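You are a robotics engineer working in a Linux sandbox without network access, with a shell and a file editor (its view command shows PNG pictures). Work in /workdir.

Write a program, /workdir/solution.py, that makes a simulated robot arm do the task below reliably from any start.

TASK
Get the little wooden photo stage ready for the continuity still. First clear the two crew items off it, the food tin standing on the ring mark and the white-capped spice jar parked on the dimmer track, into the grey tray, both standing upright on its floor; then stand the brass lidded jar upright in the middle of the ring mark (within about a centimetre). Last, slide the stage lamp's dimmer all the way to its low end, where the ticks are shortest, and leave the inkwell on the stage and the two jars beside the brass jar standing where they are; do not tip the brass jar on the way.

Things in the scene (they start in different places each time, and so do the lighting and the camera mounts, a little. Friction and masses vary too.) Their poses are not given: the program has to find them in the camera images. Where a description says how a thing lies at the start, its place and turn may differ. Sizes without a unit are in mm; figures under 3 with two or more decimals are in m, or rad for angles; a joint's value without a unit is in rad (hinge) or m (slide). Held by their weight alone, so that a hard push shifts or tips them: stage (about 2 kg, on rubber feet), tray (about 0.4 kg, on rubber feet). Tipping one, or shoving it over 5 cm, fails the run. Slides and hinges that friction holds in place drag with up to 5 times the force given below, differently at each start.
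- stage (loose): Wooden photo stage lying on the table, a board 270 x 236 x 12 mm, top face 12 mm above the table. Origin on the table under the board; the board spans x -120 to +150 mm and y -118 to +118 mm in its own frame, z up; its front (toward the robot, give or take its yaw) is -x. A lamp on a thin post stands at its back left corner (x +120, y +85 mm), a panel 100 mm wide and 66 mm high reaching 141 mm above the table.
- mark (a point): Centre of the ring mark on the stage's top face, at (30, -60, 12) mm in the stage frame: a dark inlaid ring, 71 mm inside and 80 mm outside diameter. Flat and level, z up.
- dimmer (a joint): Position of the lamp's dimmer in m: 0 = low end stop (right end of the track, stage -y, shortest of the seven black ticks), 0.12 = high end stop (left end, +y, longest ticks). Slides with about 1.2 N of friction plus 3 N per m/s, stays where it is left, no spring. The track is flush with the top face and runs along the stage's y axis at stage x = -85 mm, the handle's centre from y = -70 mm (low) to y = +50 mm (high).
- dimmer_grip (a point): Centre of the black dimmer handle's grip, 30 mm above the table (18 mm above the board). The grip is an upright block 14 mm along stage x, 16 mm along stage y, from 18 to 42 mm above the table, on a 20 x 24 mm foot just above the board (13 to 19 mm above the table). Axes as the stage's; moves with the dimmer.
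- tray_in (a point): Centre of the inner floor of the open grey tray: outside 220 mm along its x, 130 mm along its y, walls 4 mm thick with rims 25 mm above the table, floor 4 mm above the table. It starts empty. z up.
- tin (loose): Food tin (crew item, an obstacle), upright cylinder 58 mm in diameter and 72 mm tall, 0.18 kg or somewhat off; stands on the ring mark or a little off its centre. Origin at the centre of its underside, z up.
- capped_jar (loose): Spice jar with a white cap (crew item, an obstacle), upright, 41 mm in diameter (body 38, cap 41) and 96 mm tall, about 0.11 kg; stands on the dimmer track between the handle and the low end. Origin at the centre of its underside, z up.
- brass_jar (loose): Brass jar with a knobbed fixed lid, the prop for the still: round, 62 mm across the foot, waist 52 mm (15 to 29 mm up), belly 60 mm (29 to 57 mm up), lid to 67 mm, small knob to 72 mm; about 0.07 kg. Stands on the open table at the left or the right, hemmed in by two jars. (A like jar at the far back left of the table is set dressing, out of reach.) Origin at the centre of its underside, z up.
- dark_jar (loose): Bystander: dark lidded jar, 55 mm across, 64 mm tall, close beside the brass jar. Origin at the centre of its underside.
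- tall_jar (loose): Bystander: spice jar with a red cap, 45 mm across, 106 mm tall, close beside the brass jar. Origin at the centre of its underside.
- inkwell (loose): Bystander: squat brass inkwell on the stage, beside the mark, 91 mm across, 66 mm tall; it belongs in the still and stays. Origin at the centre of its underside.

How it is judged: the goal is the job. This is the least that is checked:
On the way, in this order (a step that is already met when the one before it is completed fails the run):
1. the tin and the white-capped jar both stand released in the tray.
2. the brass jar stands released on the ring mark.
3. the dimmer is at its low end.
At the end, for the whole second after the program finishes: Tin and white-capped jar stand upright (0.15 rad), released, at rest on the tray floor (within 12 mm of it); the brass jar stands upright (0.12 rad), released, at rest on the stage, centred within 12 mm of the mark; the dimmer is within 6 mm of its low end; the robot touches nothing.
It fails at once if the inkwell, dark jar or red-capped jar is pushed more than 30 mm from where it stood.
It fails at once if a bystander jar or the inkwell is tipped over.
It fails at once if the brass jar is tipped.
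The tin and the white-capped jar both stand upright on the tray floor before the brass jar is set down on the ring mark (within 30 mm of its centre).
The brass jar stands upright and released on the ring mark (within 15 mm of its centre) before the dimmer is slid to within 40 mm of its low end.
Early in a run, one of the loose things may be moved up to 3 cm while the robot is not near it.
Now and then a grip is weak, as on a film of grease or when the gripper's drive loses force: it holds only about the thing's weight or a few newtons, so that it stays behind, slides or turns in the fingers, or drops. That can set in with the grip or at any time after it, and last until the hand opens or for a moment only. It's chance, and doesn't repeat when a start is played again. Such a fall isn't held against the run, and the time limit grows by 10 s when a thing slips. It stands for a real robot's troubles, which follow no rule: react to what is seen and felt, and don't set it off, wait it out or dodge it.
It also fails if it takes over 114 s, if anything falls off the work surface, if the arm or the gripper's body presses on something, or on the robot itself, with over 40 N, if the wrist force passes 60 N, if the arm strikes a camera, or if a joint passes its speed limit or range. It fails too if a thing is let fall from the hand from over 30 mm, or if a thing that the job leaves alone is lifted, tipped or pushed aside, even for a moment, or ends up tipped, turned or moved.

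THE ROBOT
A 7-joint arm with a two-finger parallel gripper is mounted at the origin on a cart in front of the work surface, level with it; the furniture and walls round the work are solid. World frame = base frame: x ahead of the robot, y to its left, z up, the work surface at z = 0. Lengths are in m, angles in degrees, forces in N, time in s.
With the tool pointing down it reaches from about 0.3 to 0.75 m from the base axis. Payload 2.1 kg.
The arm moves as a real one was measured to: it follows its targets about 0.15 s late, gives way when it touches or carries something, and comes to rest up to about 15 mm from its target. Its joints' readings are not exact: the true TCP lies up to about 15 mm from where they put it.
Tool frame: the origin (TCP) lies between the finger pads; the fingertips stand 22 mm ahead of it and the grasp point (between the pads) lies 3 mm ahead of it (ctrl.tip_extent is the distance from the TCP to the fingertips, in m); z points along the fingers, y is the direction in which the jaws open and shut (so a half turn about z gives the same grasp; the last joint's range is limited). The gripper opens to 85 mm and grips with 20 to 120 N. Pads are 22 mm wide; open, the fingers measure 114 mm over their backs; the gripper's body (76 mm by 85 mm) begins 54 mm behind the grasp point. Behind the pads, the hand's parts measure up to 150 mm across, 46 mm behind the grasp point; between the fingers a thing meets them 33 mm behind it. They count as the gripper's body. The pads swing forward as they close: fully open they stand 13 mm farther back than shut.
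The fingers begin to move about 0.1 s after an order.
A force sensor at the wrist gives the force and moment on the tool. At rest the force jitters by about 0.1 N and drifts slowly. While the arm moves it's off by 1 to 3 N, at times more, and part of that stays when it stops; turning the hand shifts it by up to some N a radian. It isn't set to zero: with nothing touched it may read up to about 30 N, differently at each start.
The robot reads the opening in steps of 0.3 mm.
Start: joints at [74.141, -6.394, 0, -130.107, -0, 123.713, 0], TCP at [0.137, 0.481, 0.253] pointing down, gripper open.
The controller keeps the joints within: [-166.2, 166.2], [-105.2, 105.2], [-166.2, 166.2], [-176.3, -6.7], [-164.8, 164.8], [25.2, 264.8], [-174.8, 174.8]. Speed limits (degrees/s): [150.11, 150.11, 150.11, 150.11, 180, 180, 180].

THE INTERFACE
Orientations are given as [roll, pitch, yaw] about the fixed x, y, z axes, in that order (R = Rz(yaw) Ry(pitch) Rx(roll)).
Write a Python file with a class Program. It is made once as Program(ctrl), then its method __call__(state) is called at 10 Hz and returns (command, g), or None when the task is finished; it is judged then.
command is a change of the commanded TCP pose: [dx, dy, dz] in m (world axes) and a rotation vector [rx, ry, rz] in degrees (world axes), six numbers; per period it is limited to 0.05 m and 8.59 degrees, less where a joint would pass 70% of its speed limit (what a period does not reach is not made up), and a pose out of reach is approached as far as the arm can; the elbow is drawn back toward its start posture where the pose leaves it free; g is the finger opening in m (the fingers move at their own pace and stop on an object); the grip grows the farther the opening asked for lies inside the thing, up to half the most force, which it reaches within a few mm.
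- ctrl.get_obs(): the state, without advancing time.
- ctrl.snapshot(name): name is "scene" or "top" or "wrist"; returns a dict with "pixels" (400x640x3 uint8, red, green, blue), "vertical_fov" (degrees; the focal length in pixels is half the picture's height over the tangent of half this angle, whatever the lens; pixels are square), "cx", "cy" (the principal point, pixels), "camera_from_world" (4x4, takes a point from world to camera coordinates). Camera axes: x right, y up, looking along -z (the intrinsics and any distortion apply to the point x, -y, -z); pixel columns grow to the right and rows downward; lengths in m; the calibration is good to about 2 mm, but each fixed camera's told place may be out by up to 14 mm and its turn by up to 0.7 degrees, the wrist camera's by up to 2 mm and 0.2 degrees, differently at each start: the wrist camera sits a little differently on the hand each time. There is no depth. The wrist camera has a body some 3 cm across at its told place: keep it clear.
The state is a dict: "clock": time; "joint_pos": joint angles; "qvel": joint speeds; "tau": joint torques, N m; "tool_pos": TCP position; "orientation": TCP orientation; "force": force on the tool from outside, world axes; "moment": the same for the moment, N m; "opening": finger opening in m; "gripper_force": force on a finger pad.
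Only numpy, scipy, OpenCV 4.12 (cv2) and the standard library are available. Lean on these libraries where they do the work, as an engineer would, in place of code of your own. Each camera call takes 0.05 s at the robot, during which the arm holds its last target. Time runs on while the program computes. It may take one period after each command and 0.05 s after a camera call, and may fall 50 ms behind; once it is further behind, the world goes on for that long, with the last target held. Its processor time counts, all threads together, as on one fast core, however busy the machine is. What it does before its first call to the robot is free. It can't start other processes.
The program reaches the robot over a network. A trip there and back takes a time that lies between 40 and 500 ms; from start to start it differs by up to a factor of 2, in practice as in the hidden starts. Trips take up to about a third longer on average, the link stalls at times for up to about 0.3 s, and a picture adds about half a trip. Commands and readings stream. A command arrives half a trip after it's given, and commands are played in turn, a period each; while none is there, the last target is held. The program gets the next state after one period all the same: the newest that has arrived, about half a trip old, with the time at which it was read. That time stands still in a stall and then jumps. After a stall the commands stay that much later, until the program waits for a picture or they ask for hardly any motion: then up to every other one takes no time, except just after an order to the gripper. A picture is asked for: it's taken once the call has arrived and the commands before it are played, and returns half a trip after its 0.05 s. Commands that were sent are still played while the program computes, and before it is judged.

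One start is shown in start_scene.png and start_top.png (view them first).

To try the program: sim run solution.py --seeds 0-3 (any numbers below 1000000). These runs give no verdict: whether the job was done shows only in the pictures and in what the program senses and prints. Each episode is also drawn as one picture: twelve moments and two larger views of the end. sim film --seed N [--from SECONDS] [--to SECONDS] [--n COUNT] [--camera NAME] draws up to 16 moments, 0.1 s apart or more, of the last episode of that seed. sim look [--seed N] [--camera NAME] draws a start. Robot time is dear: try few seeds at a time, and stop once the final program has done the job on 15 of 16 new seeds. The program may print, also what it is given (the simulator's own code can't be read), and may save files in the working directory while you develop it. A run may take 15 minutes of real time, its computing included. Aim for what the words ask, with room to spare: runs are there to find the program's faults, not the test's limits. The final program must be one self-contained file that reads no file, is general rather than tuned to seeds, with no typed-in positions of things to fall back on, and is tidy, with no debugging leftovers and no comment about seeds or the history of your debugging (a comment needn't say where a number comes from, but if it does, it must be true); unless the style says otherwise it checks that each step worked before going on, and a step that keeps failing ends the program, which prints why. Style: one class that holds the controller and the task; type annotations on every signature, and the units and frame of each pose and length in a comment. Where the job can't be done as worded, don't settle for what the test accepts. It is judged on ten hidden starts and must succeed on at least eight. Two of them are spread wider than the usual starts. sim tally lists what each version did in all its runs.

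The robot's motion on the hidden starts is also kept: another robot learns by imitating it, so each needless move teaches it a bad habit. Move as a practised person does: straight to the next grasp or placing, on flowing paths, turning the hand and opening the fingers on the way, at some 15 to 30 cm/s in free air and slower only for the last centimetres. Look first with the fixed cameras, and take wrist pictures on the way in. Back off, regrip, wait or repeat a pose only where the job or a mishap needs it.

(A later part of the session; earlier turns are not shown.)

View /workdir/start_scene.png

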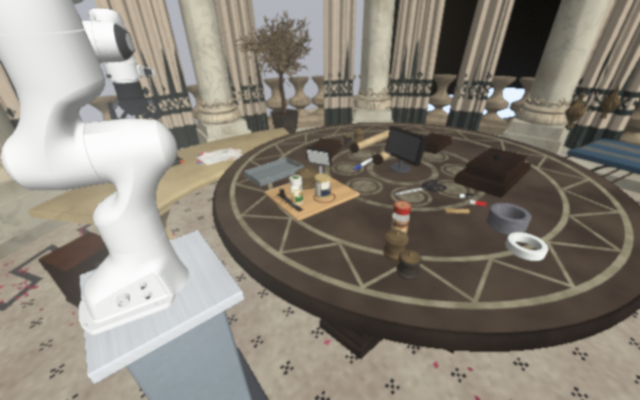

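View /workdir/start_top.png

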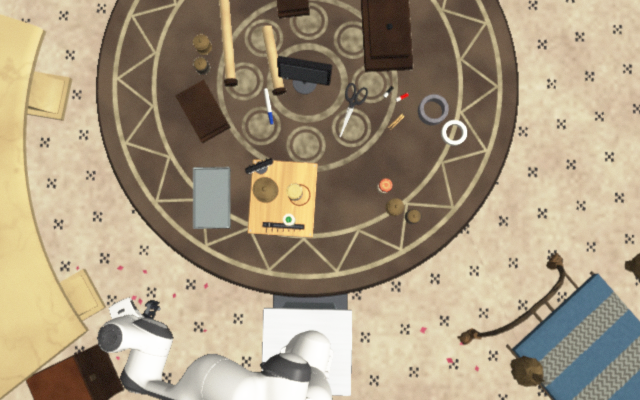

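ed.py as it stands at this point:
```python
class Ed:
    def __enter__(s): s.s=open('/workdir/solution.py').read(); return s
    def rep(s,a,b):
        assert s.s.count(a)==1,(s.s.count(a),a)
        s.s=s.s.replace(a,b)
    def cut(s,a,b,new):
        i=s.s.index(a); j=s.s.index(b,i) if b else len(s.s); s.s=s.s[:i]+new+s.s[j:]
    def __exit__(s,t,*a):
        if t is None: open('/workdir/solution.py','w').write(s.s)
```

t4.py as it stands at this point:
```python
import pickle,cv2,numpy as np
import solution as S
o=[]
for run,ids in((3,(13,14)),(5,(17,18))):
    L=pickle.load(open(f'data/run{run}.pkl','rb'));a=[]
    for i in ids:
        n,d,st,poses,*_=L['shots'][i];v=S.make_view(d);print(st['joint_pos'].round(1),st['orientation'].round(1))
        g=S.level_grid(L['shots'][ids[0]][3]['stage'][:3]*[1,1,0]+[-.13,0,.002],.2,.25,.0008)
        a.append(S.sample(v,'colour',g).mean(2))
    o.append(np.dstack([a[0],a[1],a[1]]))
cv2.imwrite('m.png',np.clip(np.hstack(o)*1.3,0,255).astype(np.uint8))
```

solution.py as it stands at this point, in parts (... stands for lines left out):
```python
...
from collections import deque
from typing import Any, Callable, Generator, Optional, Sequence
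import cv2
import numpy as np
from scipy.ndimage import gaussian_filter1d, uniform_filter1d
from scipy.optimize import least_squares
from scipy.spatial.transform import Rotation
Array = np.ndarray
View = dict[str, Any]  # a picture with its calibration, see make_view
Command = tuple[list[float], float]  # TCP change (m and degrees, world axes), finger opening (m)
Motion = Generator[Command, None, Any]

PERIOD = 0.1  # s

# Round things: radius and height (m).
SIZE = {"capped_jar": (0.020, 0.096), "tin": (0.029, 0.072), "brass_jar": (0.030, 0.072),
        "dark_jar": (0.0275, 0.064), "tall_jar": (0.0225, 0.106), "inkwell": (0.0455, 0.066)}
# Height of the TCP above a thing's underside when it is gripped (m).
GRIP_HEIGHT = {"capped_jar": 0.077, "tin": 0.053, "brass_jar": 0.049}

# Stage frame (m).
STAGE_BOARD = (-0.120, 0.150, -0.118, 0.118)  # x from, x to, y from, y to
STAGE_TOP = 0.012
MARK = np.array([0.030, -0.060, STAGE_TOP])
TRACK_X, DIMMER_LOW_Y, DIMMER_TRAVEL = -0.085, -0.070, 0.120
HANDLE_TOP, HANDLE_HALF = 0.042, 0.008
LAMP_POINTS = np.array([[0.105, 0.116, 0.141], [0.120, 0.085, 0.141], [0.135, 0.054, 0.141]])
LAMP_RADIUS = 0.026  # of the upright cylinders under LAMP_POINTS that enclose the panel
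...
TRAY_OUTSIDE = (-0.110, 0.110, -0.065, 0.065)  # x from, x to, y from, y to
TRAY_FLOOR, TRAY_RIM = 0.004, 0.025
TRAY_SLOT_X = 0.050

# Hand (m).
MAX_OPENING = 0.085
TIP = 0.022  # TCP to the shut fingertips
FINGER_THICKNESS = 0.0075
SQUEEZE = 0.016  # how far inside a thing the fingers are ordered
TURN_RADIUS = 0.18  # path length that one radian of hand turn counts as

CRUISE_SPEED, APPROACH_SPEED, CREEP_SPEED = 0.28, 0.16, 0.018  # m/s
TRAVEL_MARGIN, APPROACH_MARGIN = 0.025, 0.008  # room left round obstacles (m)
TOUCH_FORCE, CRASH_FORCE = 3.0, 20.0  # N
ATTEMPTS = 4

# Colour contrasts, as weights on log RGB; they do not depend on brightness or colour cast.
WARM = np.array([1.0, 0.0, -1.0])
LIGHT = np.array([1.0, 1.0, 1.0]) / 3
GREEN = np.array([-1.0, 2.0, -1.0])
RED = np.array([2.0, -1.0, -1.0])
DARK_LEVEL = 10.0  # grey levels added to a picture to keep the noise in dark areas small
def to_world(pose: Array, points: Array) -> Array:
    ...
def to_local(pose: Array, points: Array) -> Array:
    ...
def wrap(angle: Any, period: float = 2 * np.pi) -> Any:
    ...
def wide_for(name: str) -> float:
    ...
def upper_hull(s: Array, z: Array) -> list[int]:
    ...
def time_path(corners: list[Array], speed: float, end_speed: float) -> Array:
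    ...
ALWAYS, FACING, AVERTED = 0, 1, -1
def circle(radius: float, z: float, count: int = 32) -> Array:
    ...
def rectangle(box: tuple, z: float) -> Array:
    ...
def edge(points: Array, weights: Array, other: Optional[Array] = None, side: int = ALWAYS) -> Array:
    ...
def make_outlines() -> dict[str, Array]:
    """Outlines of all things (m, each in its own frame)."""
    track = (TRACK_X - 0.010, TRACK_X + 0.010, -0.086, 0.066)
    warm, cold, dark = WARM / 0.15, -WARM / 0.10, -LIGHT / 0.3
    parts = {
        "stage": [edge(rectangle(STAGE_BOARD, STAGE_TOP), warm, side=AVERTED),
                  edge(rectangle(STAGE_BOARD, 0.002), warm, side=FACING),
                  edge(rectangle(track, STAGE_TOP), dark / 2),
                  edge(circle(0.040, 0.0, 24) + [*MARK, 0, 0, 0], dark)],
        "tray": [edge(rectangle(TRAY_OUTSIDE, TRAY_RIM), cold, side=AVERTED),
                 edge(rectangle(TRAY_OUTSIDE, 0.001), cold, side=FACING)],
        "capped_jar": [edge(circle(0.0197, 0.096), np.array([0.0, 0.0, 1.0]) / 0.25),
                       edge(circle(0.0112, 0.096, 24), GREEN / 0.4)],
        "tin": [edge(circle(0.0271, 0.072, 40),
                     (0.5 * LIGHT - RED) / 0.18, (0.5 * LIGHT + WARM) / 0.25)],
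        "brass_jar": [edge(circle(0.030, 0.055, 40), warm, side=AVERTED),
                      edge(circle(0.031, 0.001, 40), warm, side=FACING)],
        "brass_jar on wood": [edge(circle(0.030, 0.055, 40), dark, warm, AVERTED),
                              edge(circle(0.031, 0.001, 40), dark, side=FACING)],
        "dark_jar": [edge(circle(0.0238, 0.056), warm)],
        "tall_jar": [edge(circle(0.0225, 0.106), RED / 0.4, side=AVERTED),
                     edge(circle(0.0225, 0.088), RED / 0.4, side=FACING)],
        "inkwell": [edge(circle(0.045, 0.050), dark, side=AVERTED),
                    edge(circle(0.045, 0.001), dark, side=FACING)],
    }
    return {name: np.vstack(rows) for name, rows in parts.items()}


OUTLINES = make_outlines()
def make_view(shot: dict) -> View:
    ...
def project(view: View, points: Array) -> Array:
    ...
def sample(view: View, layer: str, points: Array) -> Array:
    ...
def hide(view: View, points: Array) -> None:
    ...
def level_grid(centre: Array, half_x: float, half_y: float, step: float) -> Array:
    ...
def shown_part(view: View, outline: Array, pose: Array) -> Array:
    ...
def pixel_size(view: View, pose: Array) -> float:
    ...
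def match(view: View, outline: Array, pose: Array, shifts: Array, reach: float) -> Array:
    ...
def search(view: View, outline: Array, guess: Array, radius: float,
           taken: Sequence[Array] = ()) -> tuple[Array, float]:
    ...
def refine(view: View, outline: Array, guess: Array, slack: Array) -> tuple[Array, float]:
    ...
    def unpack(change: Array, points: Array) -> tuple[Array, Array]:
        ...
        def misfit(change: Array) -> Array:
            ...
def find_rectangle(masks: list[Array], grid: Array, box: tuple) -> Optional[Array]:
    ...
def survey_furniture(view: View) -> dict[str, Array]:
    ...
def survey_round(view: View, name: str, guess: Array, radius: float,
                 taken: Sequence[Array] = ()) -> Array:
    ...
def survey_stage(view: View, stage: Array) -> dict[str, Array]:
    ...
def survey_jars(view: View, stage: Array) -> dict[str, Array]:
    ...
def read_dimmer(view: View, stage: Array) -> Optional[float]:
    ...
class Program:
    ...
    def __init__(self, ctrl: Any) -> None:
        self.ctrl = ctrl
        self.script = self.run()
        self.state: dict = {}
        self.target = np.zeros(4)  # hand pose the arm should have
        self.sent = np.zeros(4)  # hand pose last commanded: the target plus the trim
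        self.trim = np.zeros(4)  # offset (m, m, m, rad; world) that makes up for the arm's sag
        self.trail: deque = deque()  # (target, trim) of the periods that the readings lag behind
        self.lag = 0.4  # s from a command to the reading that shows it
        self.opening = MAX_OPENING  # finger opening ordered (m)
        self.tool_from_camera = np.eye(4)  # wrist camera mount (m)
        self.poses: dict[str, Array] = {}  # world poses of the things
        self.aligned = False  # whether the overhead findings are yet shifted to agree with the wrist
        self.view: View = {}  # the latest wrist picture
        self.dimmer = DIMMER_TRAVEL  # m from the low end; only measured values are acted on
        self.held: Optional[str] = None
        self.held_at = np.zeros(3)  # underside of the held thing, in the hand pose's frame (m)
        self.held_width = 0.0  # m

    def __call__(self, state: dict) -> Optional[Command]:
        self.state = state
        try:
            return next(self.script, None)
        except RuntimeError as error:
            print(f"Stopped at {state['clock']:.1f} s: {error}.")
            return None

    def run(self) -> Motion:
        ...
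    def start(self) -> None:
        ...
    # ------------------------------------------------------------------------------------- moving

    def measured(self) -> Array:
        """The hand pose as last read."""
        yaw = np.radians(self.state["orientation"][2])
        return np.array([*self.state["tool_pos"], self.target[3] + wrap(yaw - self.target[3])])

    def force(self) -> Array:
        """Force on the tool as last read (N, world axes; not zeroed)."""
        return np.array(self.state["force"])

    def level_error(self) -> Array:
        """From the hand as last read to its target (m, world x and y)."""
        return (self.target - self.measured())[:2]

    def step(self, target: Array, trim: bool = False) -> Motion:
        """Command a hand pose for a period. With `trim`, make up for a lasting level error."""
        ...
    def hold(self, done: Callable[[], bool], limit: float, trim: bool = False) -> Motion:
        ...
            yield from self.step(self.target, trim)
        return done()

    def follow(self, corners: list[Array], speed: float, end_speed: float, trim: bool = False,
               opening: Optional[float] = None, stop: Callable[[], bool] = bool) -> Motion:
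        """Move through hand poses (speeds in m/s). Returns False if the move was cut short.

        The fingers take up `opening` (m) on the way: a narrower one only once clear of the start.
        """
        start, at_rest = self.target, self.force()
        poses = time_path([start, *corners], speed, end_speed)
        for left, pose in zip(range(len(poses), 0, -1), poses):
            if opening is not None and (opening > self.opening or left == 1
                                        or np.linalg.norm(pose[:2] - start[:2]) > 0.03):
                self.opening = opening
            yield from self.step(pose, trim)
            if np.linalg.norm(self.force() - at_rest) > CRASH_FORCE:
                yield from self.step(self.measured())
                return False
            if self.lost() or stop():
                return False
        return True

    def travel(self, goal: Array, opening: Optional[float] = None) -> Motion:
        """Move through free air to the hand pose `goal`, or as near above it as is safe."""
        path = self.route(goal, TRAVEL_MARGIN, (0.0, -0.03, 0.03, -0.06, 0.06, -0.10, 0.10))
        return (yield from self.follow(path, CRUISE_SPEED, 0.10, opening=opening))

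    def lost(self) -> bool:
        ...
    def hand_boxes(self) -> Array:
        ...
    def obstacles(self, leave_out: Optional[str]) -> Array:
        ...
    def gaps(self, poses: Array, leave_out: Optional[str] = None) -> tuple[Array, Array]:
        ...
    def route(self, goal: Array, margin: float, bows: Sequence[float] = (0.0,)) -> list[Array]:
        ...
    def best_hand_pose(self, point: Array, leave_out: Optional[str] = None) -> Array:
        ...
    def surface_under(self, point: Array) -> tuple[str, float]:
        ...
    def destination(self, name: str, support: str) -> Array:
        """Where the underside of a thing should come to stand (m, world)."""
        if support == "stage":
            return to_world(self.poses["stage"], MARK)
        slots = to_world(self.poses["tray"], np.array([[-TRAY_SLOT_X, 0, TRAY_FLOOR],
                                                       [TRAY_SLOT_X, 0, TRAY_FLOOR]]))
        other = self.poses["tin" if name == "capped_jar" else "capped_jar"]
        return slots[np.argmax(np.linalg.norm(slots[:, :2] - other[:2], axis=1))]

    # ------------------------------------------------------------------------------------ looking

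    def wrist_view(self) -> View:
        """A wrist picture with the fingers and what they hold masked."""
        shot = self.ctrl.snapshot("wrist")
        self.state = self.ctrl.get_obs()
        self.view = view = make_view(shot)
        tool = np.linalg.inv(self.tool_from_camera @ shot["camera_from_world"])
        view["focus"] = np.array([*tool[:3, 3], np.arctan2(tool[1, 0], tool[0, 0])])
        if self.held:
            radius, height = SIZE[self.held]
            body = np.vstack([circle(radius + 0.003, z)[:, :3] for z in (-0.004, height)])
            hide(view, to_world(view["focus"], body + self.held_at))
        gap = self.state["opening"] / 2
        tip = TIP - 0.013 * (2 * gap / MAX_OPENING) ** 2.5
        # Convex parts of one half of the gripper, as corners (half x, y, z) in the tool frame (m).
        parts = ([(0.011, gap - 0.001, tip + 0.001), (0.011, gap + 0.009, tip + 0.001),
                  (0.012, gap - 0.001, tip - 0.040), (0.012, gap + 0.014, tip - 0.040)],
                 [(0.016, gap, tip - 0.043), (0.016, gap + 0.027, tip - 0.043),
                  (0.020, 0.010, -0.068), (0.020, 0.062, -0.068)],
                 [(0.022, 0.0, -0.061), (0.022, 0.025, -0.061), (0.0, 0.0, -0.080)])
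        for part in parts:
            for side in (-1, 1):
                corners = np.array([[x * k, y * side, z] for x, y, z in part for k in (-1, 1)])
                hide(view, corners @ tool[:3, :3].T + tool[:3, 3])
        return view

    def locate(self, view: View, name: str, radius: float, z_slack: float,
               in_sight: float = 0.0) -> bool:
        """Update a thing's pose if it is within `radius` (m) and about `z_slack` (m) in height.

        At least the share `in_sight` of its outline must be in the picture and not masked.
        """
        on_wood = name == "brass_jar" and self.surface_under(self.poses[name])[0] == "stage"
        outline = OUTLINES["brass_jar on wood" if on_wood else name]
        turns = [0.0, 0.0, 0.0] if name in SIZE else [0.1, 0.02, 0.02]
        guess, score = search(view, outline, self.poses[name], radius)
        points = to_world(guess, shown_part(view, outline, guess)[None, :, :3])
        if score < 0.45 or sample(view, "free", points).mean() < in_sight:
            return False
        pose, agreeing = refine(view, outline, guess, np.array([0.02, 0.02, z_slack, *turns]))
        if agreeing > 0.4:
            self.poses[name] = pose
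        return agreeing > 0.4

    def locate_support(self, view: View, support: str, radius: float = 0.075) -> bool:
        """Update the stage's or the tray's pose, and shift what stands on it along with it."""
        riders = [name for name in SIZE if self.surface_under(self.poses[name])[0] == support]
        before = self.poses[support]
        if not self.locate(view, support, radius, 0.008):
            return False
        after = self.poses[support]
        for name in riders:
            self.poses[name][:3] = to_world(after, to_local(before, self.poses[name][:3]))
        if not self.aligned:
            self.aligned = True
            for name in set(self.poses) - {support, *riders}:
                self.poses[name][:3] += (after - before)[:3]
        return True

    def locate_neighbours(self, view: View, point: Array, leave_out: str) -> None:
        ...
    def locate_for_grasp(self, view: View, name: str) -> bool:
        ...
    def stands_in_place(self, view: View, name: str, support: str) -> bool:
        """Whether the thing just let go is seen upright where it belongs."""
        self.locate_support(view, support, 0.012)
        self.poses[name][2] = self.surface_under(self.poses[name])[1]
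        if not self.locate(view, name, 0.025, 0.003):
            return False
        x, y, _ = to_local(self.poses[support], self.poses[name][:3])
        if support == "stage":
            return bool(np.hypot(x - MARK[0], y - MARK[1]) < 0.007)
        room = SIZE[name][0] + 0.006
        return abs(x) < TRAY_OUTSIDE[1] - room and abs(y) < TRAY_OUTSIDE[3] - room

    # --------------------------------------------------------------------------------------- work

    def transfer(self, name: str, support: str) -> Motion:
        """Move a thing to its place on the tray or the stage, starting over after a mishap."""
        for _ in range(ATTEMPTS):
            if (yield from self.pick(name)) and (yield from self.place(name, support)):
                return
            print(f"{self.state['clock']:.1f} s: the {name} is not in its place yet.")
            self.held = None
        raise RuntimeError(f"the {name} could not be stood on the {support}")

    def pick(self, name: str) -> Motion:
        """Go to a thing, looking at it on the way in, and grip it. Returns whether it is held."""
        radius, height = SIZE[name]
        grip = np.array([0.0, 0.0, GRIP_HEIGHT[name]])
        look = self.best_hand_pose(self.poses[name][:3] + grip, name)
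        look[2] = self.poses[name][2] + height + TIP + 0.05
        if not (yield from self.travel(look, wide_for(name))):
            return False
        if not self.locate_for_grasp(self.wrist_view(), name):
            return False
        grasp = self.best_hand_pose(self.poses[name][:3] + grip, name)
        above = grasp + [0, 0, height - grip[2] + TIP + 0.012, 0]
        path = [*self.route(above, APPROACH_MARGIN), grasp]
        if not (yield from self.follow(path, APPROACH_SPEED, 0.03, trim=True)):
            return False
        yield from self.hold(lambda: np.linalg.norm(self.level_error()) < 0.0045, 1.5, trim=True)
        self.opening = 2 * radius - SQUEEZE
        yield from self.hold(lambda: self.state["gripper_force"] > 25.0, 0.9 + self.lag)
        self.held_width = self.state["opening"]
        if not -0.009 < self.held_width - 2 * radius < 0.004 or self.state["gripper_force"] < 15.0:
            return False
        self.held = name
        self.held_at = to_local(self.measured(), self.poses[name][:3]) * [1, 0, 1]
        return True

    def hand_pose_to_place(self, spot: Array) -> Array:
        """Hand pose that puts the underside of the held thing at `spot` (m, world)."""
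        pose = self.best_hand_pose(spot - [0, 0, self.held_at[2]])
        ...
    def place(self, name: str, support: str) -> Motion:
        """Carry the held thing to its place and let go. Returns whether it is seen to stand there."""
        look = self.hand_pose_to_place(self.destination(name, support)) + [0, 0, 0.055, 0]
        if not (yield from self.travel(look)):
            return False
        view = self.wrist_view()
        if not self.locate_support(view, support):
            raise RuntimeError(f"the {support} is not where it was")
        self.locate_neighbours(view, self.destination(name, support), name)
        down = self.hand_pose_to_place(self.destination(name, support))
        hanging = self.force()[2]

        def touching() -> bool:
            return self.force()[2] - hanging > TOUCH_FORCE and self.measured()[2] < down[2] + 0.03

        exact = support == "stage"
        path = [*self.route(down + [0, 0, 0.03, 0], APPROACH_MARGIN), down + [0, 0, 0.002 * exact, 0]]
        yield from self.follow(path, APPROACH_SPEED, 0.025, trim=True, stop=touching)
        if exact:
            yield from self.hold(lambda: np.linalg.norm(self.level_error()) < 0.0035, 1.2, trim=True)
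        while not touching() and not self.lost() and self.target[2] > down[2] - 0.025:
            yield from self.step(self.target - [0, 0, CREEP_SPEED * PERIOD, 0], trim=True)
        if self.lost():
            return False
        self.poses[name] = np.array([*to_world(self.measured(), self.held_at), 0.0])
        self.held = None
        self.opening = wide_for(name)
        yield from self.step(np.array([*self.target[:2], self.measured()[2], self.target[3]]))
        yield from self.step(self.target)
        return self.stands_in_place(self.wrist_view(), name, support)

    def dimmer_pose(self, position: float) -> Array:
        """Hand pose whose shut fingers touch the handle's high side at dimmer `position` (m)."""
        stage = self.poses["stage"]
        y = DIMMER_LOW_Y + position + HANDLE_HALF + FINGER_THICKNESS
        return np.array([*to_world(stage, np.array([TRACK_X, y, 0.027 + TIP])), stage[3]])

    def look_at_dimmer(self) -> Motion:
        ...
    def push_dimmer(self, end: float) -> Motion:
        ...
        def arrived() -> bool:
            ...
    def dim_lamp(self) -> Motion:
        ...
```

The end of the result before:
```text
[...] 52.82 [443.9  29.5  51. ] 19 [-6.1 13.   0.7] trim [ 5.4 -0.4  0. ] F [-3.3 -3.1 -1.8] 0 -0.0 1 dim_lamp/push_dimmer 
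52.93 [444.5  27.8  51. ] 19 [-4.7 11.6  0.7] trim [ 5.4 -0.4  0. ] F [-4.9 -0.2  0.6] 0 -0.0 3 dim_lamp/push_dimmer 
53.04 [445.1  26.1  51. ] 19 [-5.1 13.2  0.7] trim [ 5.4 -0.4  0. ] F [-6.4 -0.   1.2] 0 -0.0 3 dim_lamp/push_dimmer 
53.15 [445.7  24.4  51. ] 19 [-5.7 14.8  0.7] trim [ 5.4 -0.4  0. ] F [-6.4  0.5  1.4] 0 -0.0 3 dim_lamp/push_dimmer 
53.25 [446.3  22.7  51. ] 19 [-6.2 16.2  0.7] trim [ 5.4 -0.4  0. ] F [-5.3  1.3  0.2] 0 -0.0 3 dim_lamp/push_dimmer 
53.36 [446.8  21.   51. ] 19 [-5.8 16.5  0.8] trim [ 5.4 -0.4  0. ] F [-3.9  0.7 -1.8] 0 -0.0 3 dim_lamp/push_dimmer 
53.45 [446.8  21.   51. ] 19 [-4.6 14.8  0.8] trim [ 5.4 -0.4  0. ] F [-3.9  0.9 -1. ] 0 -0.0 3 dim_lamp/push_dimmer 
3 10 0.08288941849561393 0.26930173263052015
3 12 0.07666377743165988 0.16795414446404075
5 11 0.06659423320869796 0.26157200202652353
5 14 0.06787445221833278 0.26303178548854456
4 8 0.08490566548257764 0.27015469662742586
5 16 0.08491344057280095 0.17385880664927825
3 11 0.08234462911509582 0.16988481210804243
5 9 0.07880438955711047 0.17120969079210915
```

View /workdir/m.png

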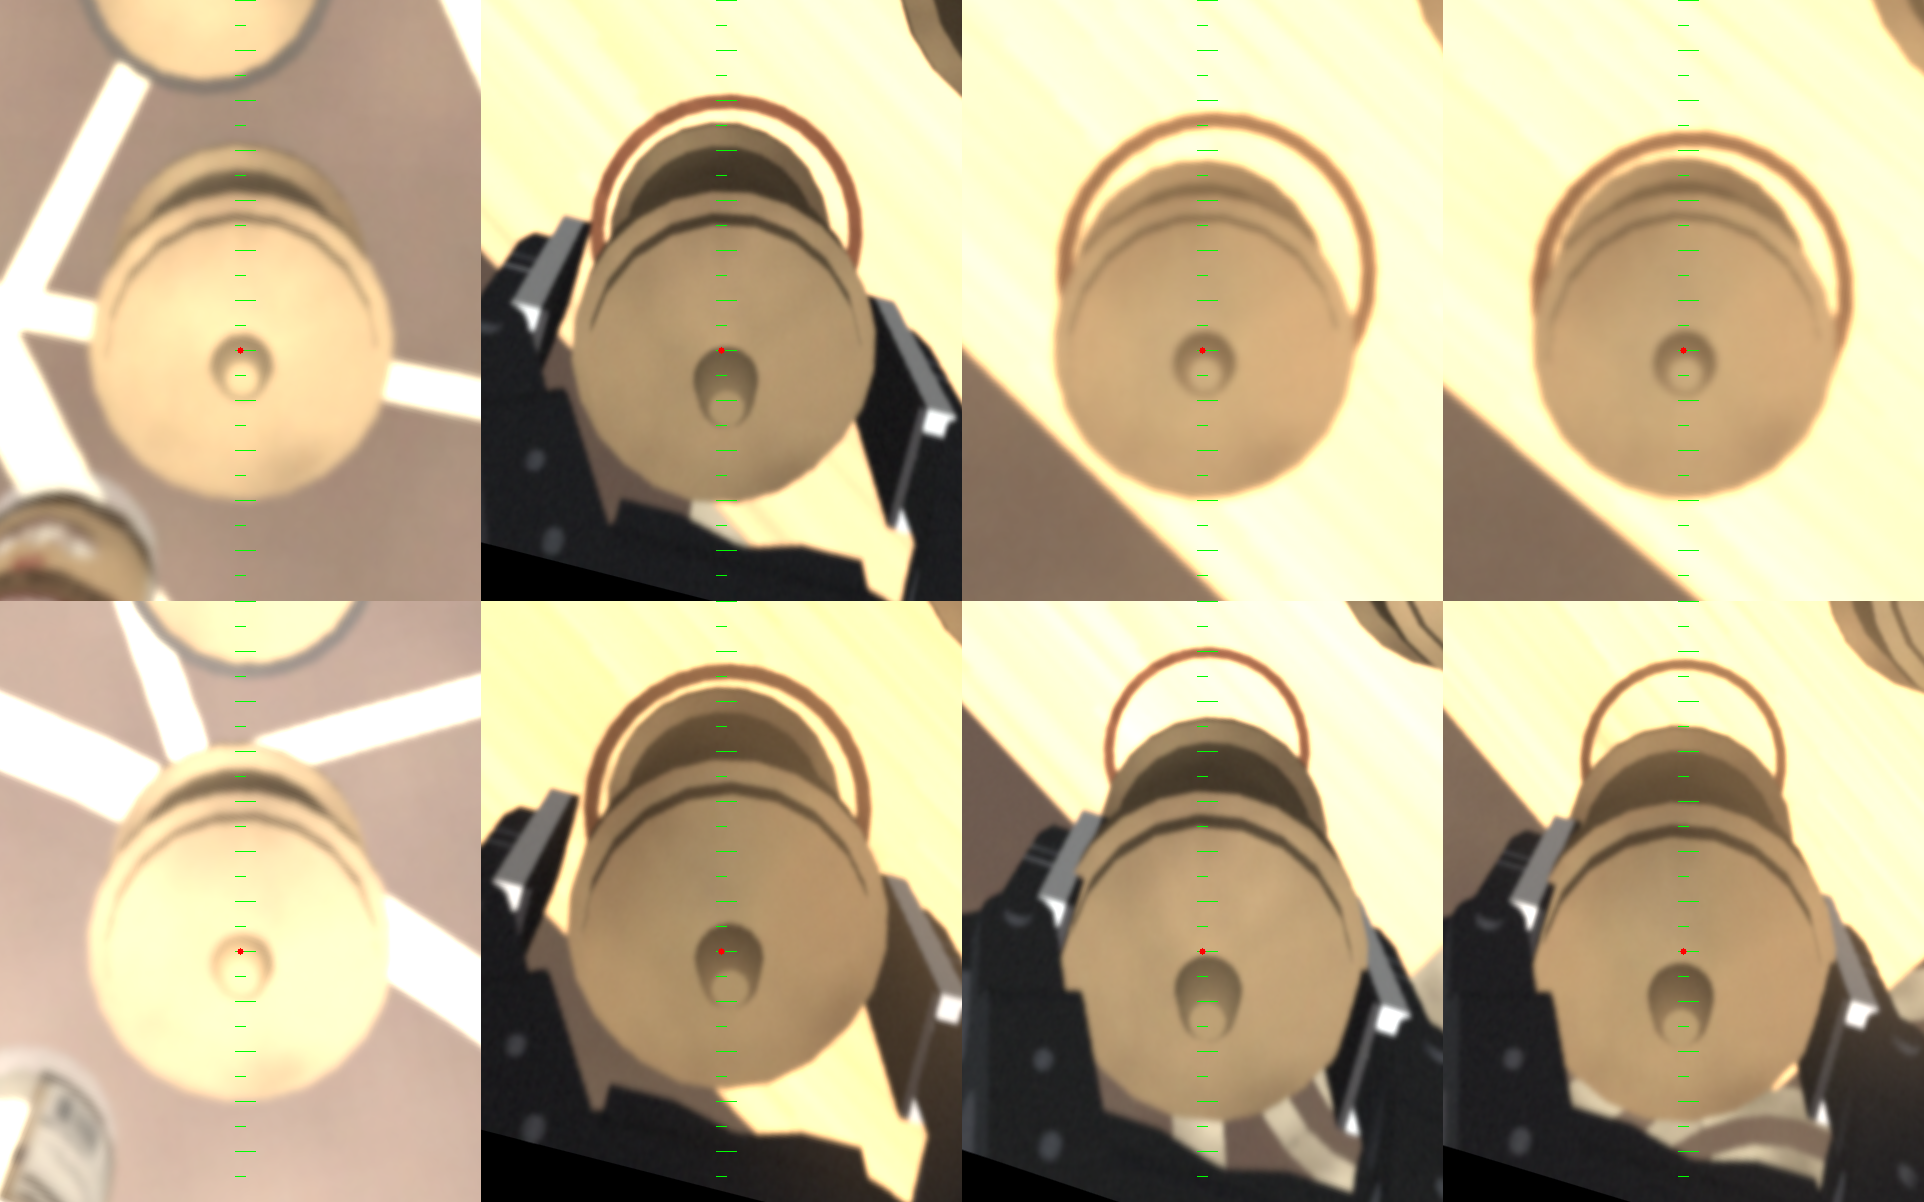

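```bash
cd /workdir; python3 show.py 4 | head -8; python3 - <<'E'
import pickle,cv2,numpy as np
o=[]
for r in (1,2):
    L=pickle.load(open(f'data/run{r}.pkl','rb'));t=[s[1]['pixels'].mean(2) for s in L['shots'] if s[0]=='top']
    o.append(cv2.resize(np.dstack([t[0],t[1],t[1]])[120:290,150:470],None,fx=3,fy=3))
cv2.imwrite('m.png',np.hstack(o).astype(np.uint8))
E
```

View /workdir/m.png

```text
2 4.4 stage pos [671.4 -11.5   4.4] -8.0 moved [ 1.5 -9.4  4.4] score 0.82 agree 0.85
2 4.4 capped_jar pos [592.6 -55.3  16.6] 0.0 moved [-1.   1.3  0.2] score 1.00 agree 1.00
3 9.0 tray pos [ 482.5 -478.9    3.9] -41.3 moved [-31.    8.8  -0.5] score 1.00 agree 1.00
4 10.7 tray pos [ 483.6 -477.1    3.5] -41.1 moved [ 1.1  1.8 -0.4] score 0.77 agree 0.79
4 10.7 capped_jar pos [ 528.4 -509.1    8.3] 0.0 moved [1.9 1.7 0.9] score 1.00 agree 0.95
5 13.7 stage pos [672.3 -15.5   1. ] -8.3 moved [ 0.9 -4.  -3.4] score 0.81 agree 0.84
5 13.7 tin pos [690.2 -57.4  11.7] 0.0 moved [ 2.9  0.7 -1.3] score 0.66 agree 0.60
6 18.5 tray pos [ 484.7 -475.3    2. ] -41.0 moved [ 1.1  1.8 -1.5] score 0.97 agree 1.00
```

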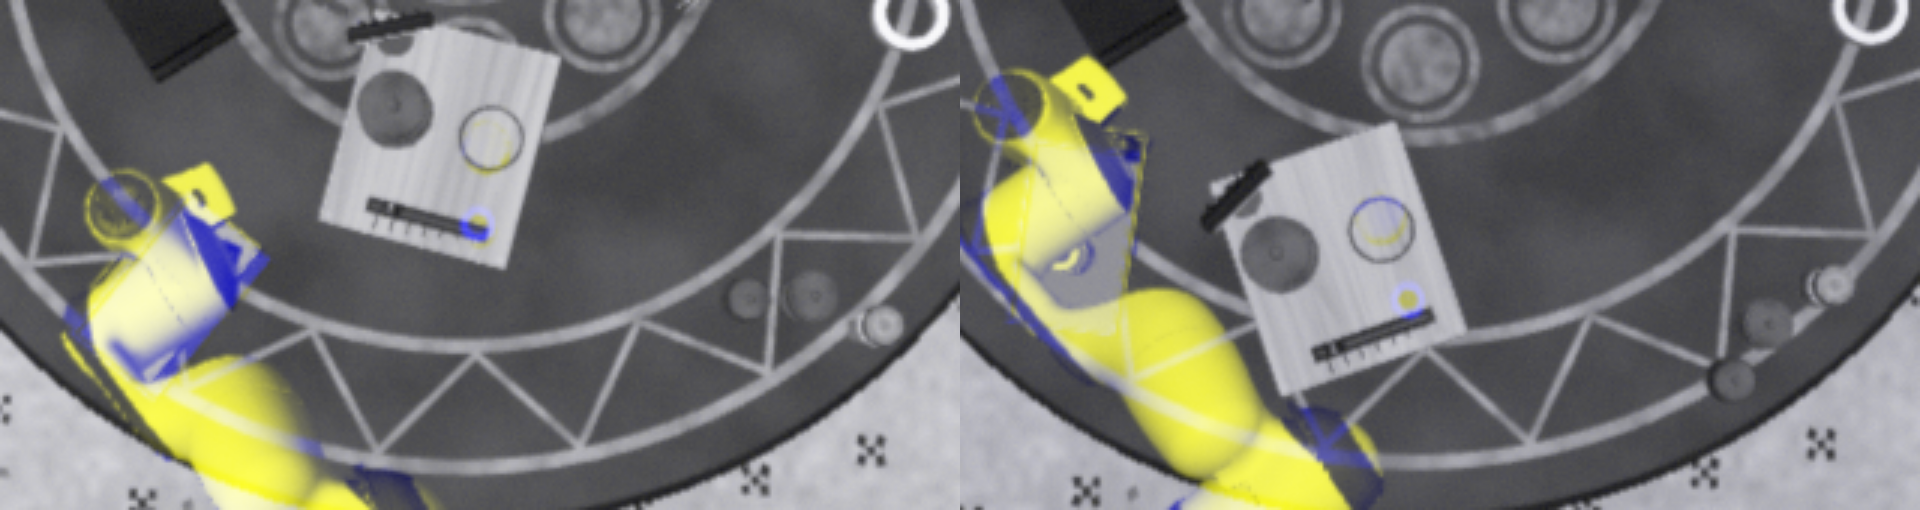

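```bash
cd /workdir; python3 - <<'E'
from ed import Ed
with Ed() as e:
    e.rep("FINGER_THICKNESS = 0.0075","FINGER_THICKNESS = 0.0145")
    e.rep('''                              edge(circle(0.031, 0.001, 40), dark, side=FACING)],''','''                              edge(circle(0.031, 0.001, 40), dark, side=FACING),
                              edge(circle(0.0303, 0.053, 40), -2 * dark, side=FACING),
                              edge(circle(0.0063, 0.0625, 20), 2 * dark, side=FACING)],''')
    e.rep("        self.lag = 0.4","        self.forces: deque = deque(maxlen=5)  # latest force readings (N, world axes)\n        self.lag = 0.4")
    e.rep("        self.state = state\n","        self.state = state\n        self.forces.append(np.array(state[\"force\"]))\n")
    e.cut("    def force(self)","    def level_error",'''    def force(self, readings: int = 1) -> Array:
        """Median of the latest readings of the force on the tool (N, world axes; not zeroed)."""
        return np.median(list(self.forces)[-readings:], axis=0)

''')
    e.rep("start, at_rest = self.target, self.force()","start, at_rest = self.target, self.force(5)")
    e.rep('''            yield from self.step(pose, trim)
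            if np.linalg.norm(self.force() - at_rest) > CRASH_FORCE:''','''            yield from self.step(pose, trim and self.measured()[2] < start[2] - 0.02)
            if np.linalg.norm(self.force(3) - at_rest) > CRASH_FORCE:''')
    e.rep('''        The fingers take up `opening` (m) on the way: a narrower one only once clear of the start.
''','''        The fingers take up `opening` (m) on the way: a narrower one only once clear of the start.
        `trim` is for descents, and sets in once the joints' friction pulls the way it will end.
''')
    e.rep('''        other = self.poses["tin" if name == "capped_jar" else "capped_jar"]
        return slots[np.argmax(np.linalg.norm(slots[:, :2] - other[:2], axis=1))]
''','''        other = self.poses["tin" if name == "capped_jar" else "capped_jar"]
        merit = np.linalg.norm(slots[:, :2] - other[:2], axis=1)
        if self.surface_under(other)[0] != "tray":
            # From the slot nearer the robot the wrist camera sees the tray's end.
            merit -= 1.5 * np.linalg.norm(slots[:, :2], axis=1)
        return slots[np.argmax(merit)]
''')
    e.rep('''        if not self.locate(view, support, radius, 0.008):
            return False
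''','''        # Once loaded, the tray has been measured, and its ends may now be out of sight.
        radii = (0.007, radius) if riders and support == "tray" else (radius,)
        if not any(self.locate(view, support, within, 0.008) for within in radii):
            return False
''')
    e.rep("MARK[1]) < 0.007)","MARK[1]) < 0.008)")
    e.rep("        self.view: View = {}  # the latest wrist picture\n","")
    e.rep("self.view = view = ","view = ")
    e.rep("        hanging = self.force()[2]","        hanging = self.force()[2]")
    e.cut("    def transfer(","    def pick(",'''    def transfer(self, name: str, support: str) -> Motion:
        """Move a thing to its place on the tray or the stage, starting over after a mishap."""
        for _ in range(ATTEMPTS):
            if self.held or (yield from self.pick(name)):
                if (yield from self.place(name, support)):
                    return
            mishap = "slipped from the hand" if self.lost() else "is not in its place yet"
            print(f"At {self.state['clock']:.1f} s the {name} {mishap}.")
            if self.lost():
                self.held = None
                self.set_on_surface(name, self.measured())
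        raise RuntimeError(f"the {name} could not be stood on the {support}")

    def set_on_surface(self, name: str, point: Array) -> None:
        """Take a thing to stand on whatever is under `point` (m, world)."""
        self.poses[name] = np.array([*point[:2], self.surface_under(point)[1], 0.0])

    def find_again(self, name: str) -> Motion:
        """Look from higher up for a thing that is not where it was thought to be."""
        look = self.best_hand_pose(np.array([*self.poses[name][:2], 0.25]))
        yield from self.travel(look)
        view = self.wrist_view()
        taken = [self.poses[other] for other in SIZE if other != name]
        outlines = [outline for key, outline in OUTLINES.items() if key.startswith(name)]
        finds = [search(view, outline, self.poses[name], 0.2, taken) for outline in outlines]
        for guess, _ in sorted(finds, key=lambda find: -find[1]):
            self.set_on_surface(name, guess)
            if self.locate(view, name, 0.015, 0.002, 0.6):
                return
        raise RuntimeError(f"the {name} is nowhere to be seen standing")

''')
    e.rep('''        if not self.locate_for_grasp(self.wrist_view(), name):
            return False
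''','''        if not self.locate_for_grasp(self.wrist_view(), name):
            yield from self.find_again(name)
            return False
''')
    e.rep("ATTEMPTS = 4","ATTEMPTS = 6")
    e.cut("    def dimmer_pose",None,'''    def dimmer_pose(self, position: float, tip_height: float) -> Array:
        """Hand pose whose shut fingers touch the handle's high side at dimmer `position` (m).

        The fingertips are `tip_height` (m) above the table.
        """
        stage = self.poses["stage"]
        y = DIMMER_LOW_Y + position + HANDLE_HALF + FINGER_THICKNESS
        return np.array([*to_world(stage, np.array([TRACK_X, y, tip_height + TIP])), stage[3]])

    def look_at_dimmer(self) -> Motion:
        """Go above the handle and measure the dimmer's position."""
        for tip_height in (0.095, 0.14):
            yield from self.travel(self.dimmer_pose(self.dimmer + 0.012, tip_height), 0.0)
            view = self.wrist_view()
            if self.locate_support(view, "stage", 0.04):
                position = read_dimmer(view, self.poses["stage"])
                if position is not None:
                    self.dimmer = position
                    return
        raise RuntimeError("the dimmer's handle is not in sight")

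    def push_dimmer(self, end: float) -> Motion:
        """Come down beside the handle and push it to position `end` (m) with the shut fingers.

        The stage slides under little more force than the handle does, so the fingers bear down on
        the handle as they push, and stop by position rather than by leaning on the end stop.
        """
        beside = self.dimmer + 0.013
        path = [self.dimmer_pose(beside, 0.060), self.dimmer_pose(beside, 0.027),
                self.dimmer_pose(max(self.dimmer - 0.004, end + 0.004), 0.027),
                self.dimmer_pose(max(self.dimmer - 0.020, end + 0.004), 0.019),
                self.dimmer_pose(end + 0.003, 0.019)]
        goal = self.dimmer_pose(end, 0.019)
        forward = to_world(self.poses["stage"] * [0, 0, 0, 1], np.array([0.0, -1.0, 0.0]))
        free, clock = self.force(), self.state["clock"]

        def blocked() -> bool:
            return (free - self.force(3)) @ forward > 9.0

        def pushed_through() -> bool:
            under_way = self.target - self.trail[0][0]
            return (self.measured() + under_way - goal)[:3] @ forward > 0.001

        if (yield from self.follow(path, 0.14, 0.02, stop=blocked)):
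            creeping = 0
            while not blocked() and creeping < 18 and (creeping < 3 or not pushed_through()):
                fresh, clock = self.state["clock"] > clock, self.state["clock"]
                creeping += fresh
                yield from self.step(self.target + [*(fresh * 0.013 * PERIOD * forward), 0])
            yield from self.step(self.target)
        self.dimmer = max((goal - self.measured())[:3] @ forward - 0.006, 0.0)
        yield from self.follow([self.dimmer_pose(self.dimmer + 0.010, 0.035),
                                self.dimmer_pose(self.dimmer + 0.012, 0.095)], APPROACH_SPEED, 0.10)

    def dim_lamp(self) -> Motion:
        """Slide the dimmer to its low end, and see that it is there."""
        yield from self.look_at_dimmer()
        for attempt in range(3):
            yield from self.push_dimmer(-0.002 * attempt)
            yield from self.look_at_dimmer()
            if self.dimmer < 0.003:
                print(f"The dimmer is {1000 * self.dimmer:.1f} mm from its low end.")
                return
        raise RuntimeError("the dimmer does not reach its low end")
''')
    e.rep('''        path = self.route(goal, TRAVEL_MARGIN, (0.0''','''        if np.linalg.norm(goal - self.target) < 0.001:
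            return True
        path = self.route(goal, TRAVEL_MARGIN, (0.0''')
E
cat > replay.py <<'E'
# re-run release checks on logged pictures
import pickle,cv2,numpy as np,sys
import solution as S
np.set_printoptions(precision=1,suppress=True,linewidth=200)
class C:
    def snapshot(s,n): return s.d
    def get_obs(s): return s.st
for run,i in ((3,12),(4,10),(5,10),(5,11),(5,13),(5,14),(5,16)):
    L=pickle.load(open(f'data/run{run}.pkl','rb'));n,d,st,poses,held,at=L['shots'][i]
    c=C();c.d=d;c.st=st;p=S.Program(c);p.tool_from_camera=L['mount'];p.poses=poses;p.aligned=True
    v=p.wrist_view();ok=p.stands_in_place(v,'brass_jar','stage')
    g,sc=S.search(v,S.OUTLINES['brass_jar on wood'],p.poses['brass_jar'],.02)
    print(run,i,ok,(S.to_local(p.poses['stage'],p.poses['brass_jar'][:3])-S.MARK)*1e3,sc,S.refine(v,S.OUTLINES['brass_jar on wood'],g,np.array([.02,.02,.003,0,0,0]))[1])
E
python3 replay.py
```

```text
3 12 True [-1.6 -0.   0.6] 0.6831502914428711 0.8888888888888888
4 10 True [2.1 5.  0.6] 0.4523693610881937 0.9
5 10 True [-0.1 -4.9  1.1] 0.5575667222340902 0.8867924528301887
5 11 True [-0.3 -4.7 -2.9] 0.48850179487659084 0.90625
5 13 False [-0.9  0.7  0. ] 0.4959043005238409 0.9454545454545454
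5 14 False [-7.4  7.3 11.2] 0.5563684894192603 0.5555555555555556
5 16 False [-1.   0.9  0. ] 0.5039982795715332 0.9122807017543859
```

```bash
cd /workdir; cat > t6.py <<'E'
import pickle,cv2,numpy as np,sys
import solution as S
np.set_printoptions(precision=1,suppress=True,linewidth=200)
class C:
    def snapshot(s,n): return s.d
    def get_obs(s): return s.st
O=S.OUTLINES['brass_jar on wood']
for run,i in ((3,11),(4,9),(5,9),(5,12),(5,15)):
    L=pickle.load(open(f'data/run{run}.pkl','rb'));n,d,st,poses,held,at=L['shots'][i]
    c=C();c.d=d;c.st=st;p=S.Program(c);p.tool_from_camera=L['mount'];p.poses=poses;p.aligned=True
    v=p.wrist_view();h=v['focus'];q=np.r_[S.to_world(h,at),0];p.locate_support(v,'stage');s1=p.poses['stage'].copy()
    g,sc=S.search(v,O,q,.01);r,ag=S.refine(v,O,g,np.array([.02,.02,.005,0,0,0]))
    print(run,i,'hand',at*1e3,S.to_local(h,r[:3])*1e3,'shift in stage frame',S.to_local(s1*[0,0,0,1],(r-q)[:3])*1e3,round(sc,2),round(ag,2))
    n,d,st,poses,held,at=L['shots'][i+1];c.d=d;c.st=st;p.poses=poses;v=p.wrist_view();p.locate_support(v,'stage');h=v['focus']
    g,sc=S.search(v,O,poses['brass_jar'],.02);r,ag=S.refine(v,O,g,np.array([.02,.02,.003,0,0,0]))
    print('   final',(S.to_local(p.poses['stage'],r[:3])-S.MARK)*1e3,'in hand',S.to_local(h,r[:3])*1e3,'stage drift',S.to_local(s1,p.poses['stage'][:3])*1e3,round(sc,2),round(ag,2))
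E
python3 t6.py
```

```text
3 11 hand [ -0.1  -0.  -51.1] [ -1.4   2.2 -47.4] shift in stage frame [1.2 2.2 3.6] 0.83 0.68
   final [-1.5 -0.2  0.2] in hand [ -2.5   1.  -46.5] stage drift [0.6 1.9 0.5] 0.57 0.91
4 9 hand [ -2.5  -0.  -49.2] [ -6.9   1.4 -45.3] shift in stage frame [-1.4  4.3  3.9] 0.6 0.9
   final [2.  5.2 0.9] in hand [ -5.6   3.3 -50. ] stage drift [-0.2  1.  -0.3] 0.53 0.92
5 9 hand [ -0.4  -0.  -50.2] [ -0.5  -0.8 -45.2] shift in stage frame [-0.7 -0.4  5. ] 0.71 0.94
   final [-0.1 -4.8  1. ] in hand [  0.1  -1.5 -45.5] stage drift [0.3 1.9 0.3] 0.58 0.92
5 12 hand [  0.1   0.  -50.5] [ -0.7  -0.1 -49.2] shift in stage frame [-0.5  0.7  1.3] 0.69 0.71
   final [-2.6 -0.   0.2] in hand [ -2.   -0.3 -45.7] stage drift [0.8 1.9 0.3] 0.46 0.95
5 15 hand [ -0.1  -0.  -51.7] [ -1.5   0.6 -47.8] shift in stage frame [-0.1  1.6  3.8] 0.74 0.74
   final [-2.2  1.5  0.3] in hand [ -3.1   0.4 -45.6] stage drift [0.5 1.9 0.1] 0.46 0.94
```

```bash
cd /workdir; python3 - <<'E'
from ed import Ed
with Ed() as e:
    e.cut('''        "brass_jar on wood": [''','''        "dark_jar"''','''        "brass_jar on wood": brass_on_wood,
        "brass_jar close": [*brass_on_wood, edge(circle(0.0303, 0.053, 40), -2 * dark, side=FACING),
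                            edge(circle(0.0063, 0.0625, 20), 2 * dark, side=FACING)],
''')
    e.rep("    parts = {\n",'''    brass_on_wood = [edge(circle(0.030, 0.055, 40), dark, warm, AVERTED),
                     edge(circle(0.031, 0.001, 40), dark, side=FACING)]
    parts = {
''')
    e.rep('''        on_wood = name == "brass_jar" and self.surface_under(self.poses[name])[0] == "stage"
        outline = OUTLINES["brass_jar on wood" if on_wood else name]
''','''        outline = OUTLINES[name]
        if name == "brass_jar" and self.surface_under(self.poses[name])[0] == "stage":
            close = view["eye"][2] - self.poses[name][2] < 0.215
            outline = OUTLINES["brass_jar close" if close else "brass_jar on wood"]
''')
    e.rep("if score < 0.45 or","if score < 0.3 or")
    e.rep('''        if agreeing > 0.4:
            self.poses[name] = pose
        return agreeing > 0.4
''','''        found = agreeing > 0.35 and score + agreeing > 1.0
        if found:
            self.poses[name] = pose
        return found
''')
    e.rep('''outlines = [outline for key, outline in OUTLINES.items() if key.startswith(name)]''','''outlines = [OUTLINES[key] for key in (name, f"{name} on wood") if key in OUTLINES]''')
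E
python3 replay.py; cat solution.py devtail.py > dev.py; sim run dev.py --seeds 8,13,20,28; sim tally | tail -2
```

```text
3 12 True [-1.6 -0.   0.6] 0.8327337265014648 0.6363636363636364
4 10 True [2.1 5.  0.6] 0.7729439735412598 0.8333333333333334
5 10 True [-0.1 -4.9  1.1] 0.8467012405395508 0.6363636363636364
5 11 True [-0.3 -4.8 -3.1] 0.7158641815185547 0.925
5 13 True [-2.7 -0.   0.3] 0.7677116394042969 0.6
5 14 True [-2.5 -0.1 -3.7] 0.6866703510284424 0.9
5 16 True [-2.2  1.5  0.4] 0.7571912493024554 0.5909090909090909
seed 8: ran (40.96 s, 0.33 s of it while the program computed)
  peaks (forces smoothed over 0.04 s; joint_speed as a share of its limit): {'wrist_N': 12.69, 'joint_speed': 0.41}
  printed:
    The dimmer is 0.0 mm from its low end.
    Done at 39.5 s.
    log 9 lag 0.52
seed 13: ran (36.63 s, 0.11 s of it while the program computed)
  peaks (forces smoothed over 0.04 s; joint_speed as a share of its limit): {'wrist_N': 13.56, 'joint_speed': 0.43}
  printed:
    The dimmer is 0.0 mm from its low end.
    Done at 35.2 s.
    log 7 lag 0.48
seed 20: ran (39.87 s, 0.14 s of it while the program computed)
  peaks (forces smoothed over 0.04 s; joint_speed as a share of its limit): {'wrist_N': 15.02, 'joint_speed': 0.29}
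  printed:
    The dimmer is 0.5 mm from its low end.
    Done at 38.5 s.
    log 8 lag 0.5
seed 28: ran (35.56 s, 0.19 s of it while the program computed)
  peaks (forces smoothed over 0.04 s; joint_speed as a share of its limit): {'wrist_N': 7.79, 'joint_speed': 0.39}
  printed:
    The dimmer is 0.0 mm from its low end.
    Done at 34.2 s.
    log 6 lag 0.42
seed 8 drawn, picture: /workdir/pics/film_11_8.png
seed 13 drawn, picture: /workdir/pics/film_11_13.png
seed 20 drawn, picture: /workdir/pics/film_11_20.png
seed 28 drawn, picture: /workdir/pics/film_11_28.png
4 run
version 5, dev.py: 4 runs, on seeds 8,13,20,28; peak wrist force 15 N, highest fall 0 mm, largest shift of a thing to be left alone 0 mm
The program as it stands hasn't run.
```

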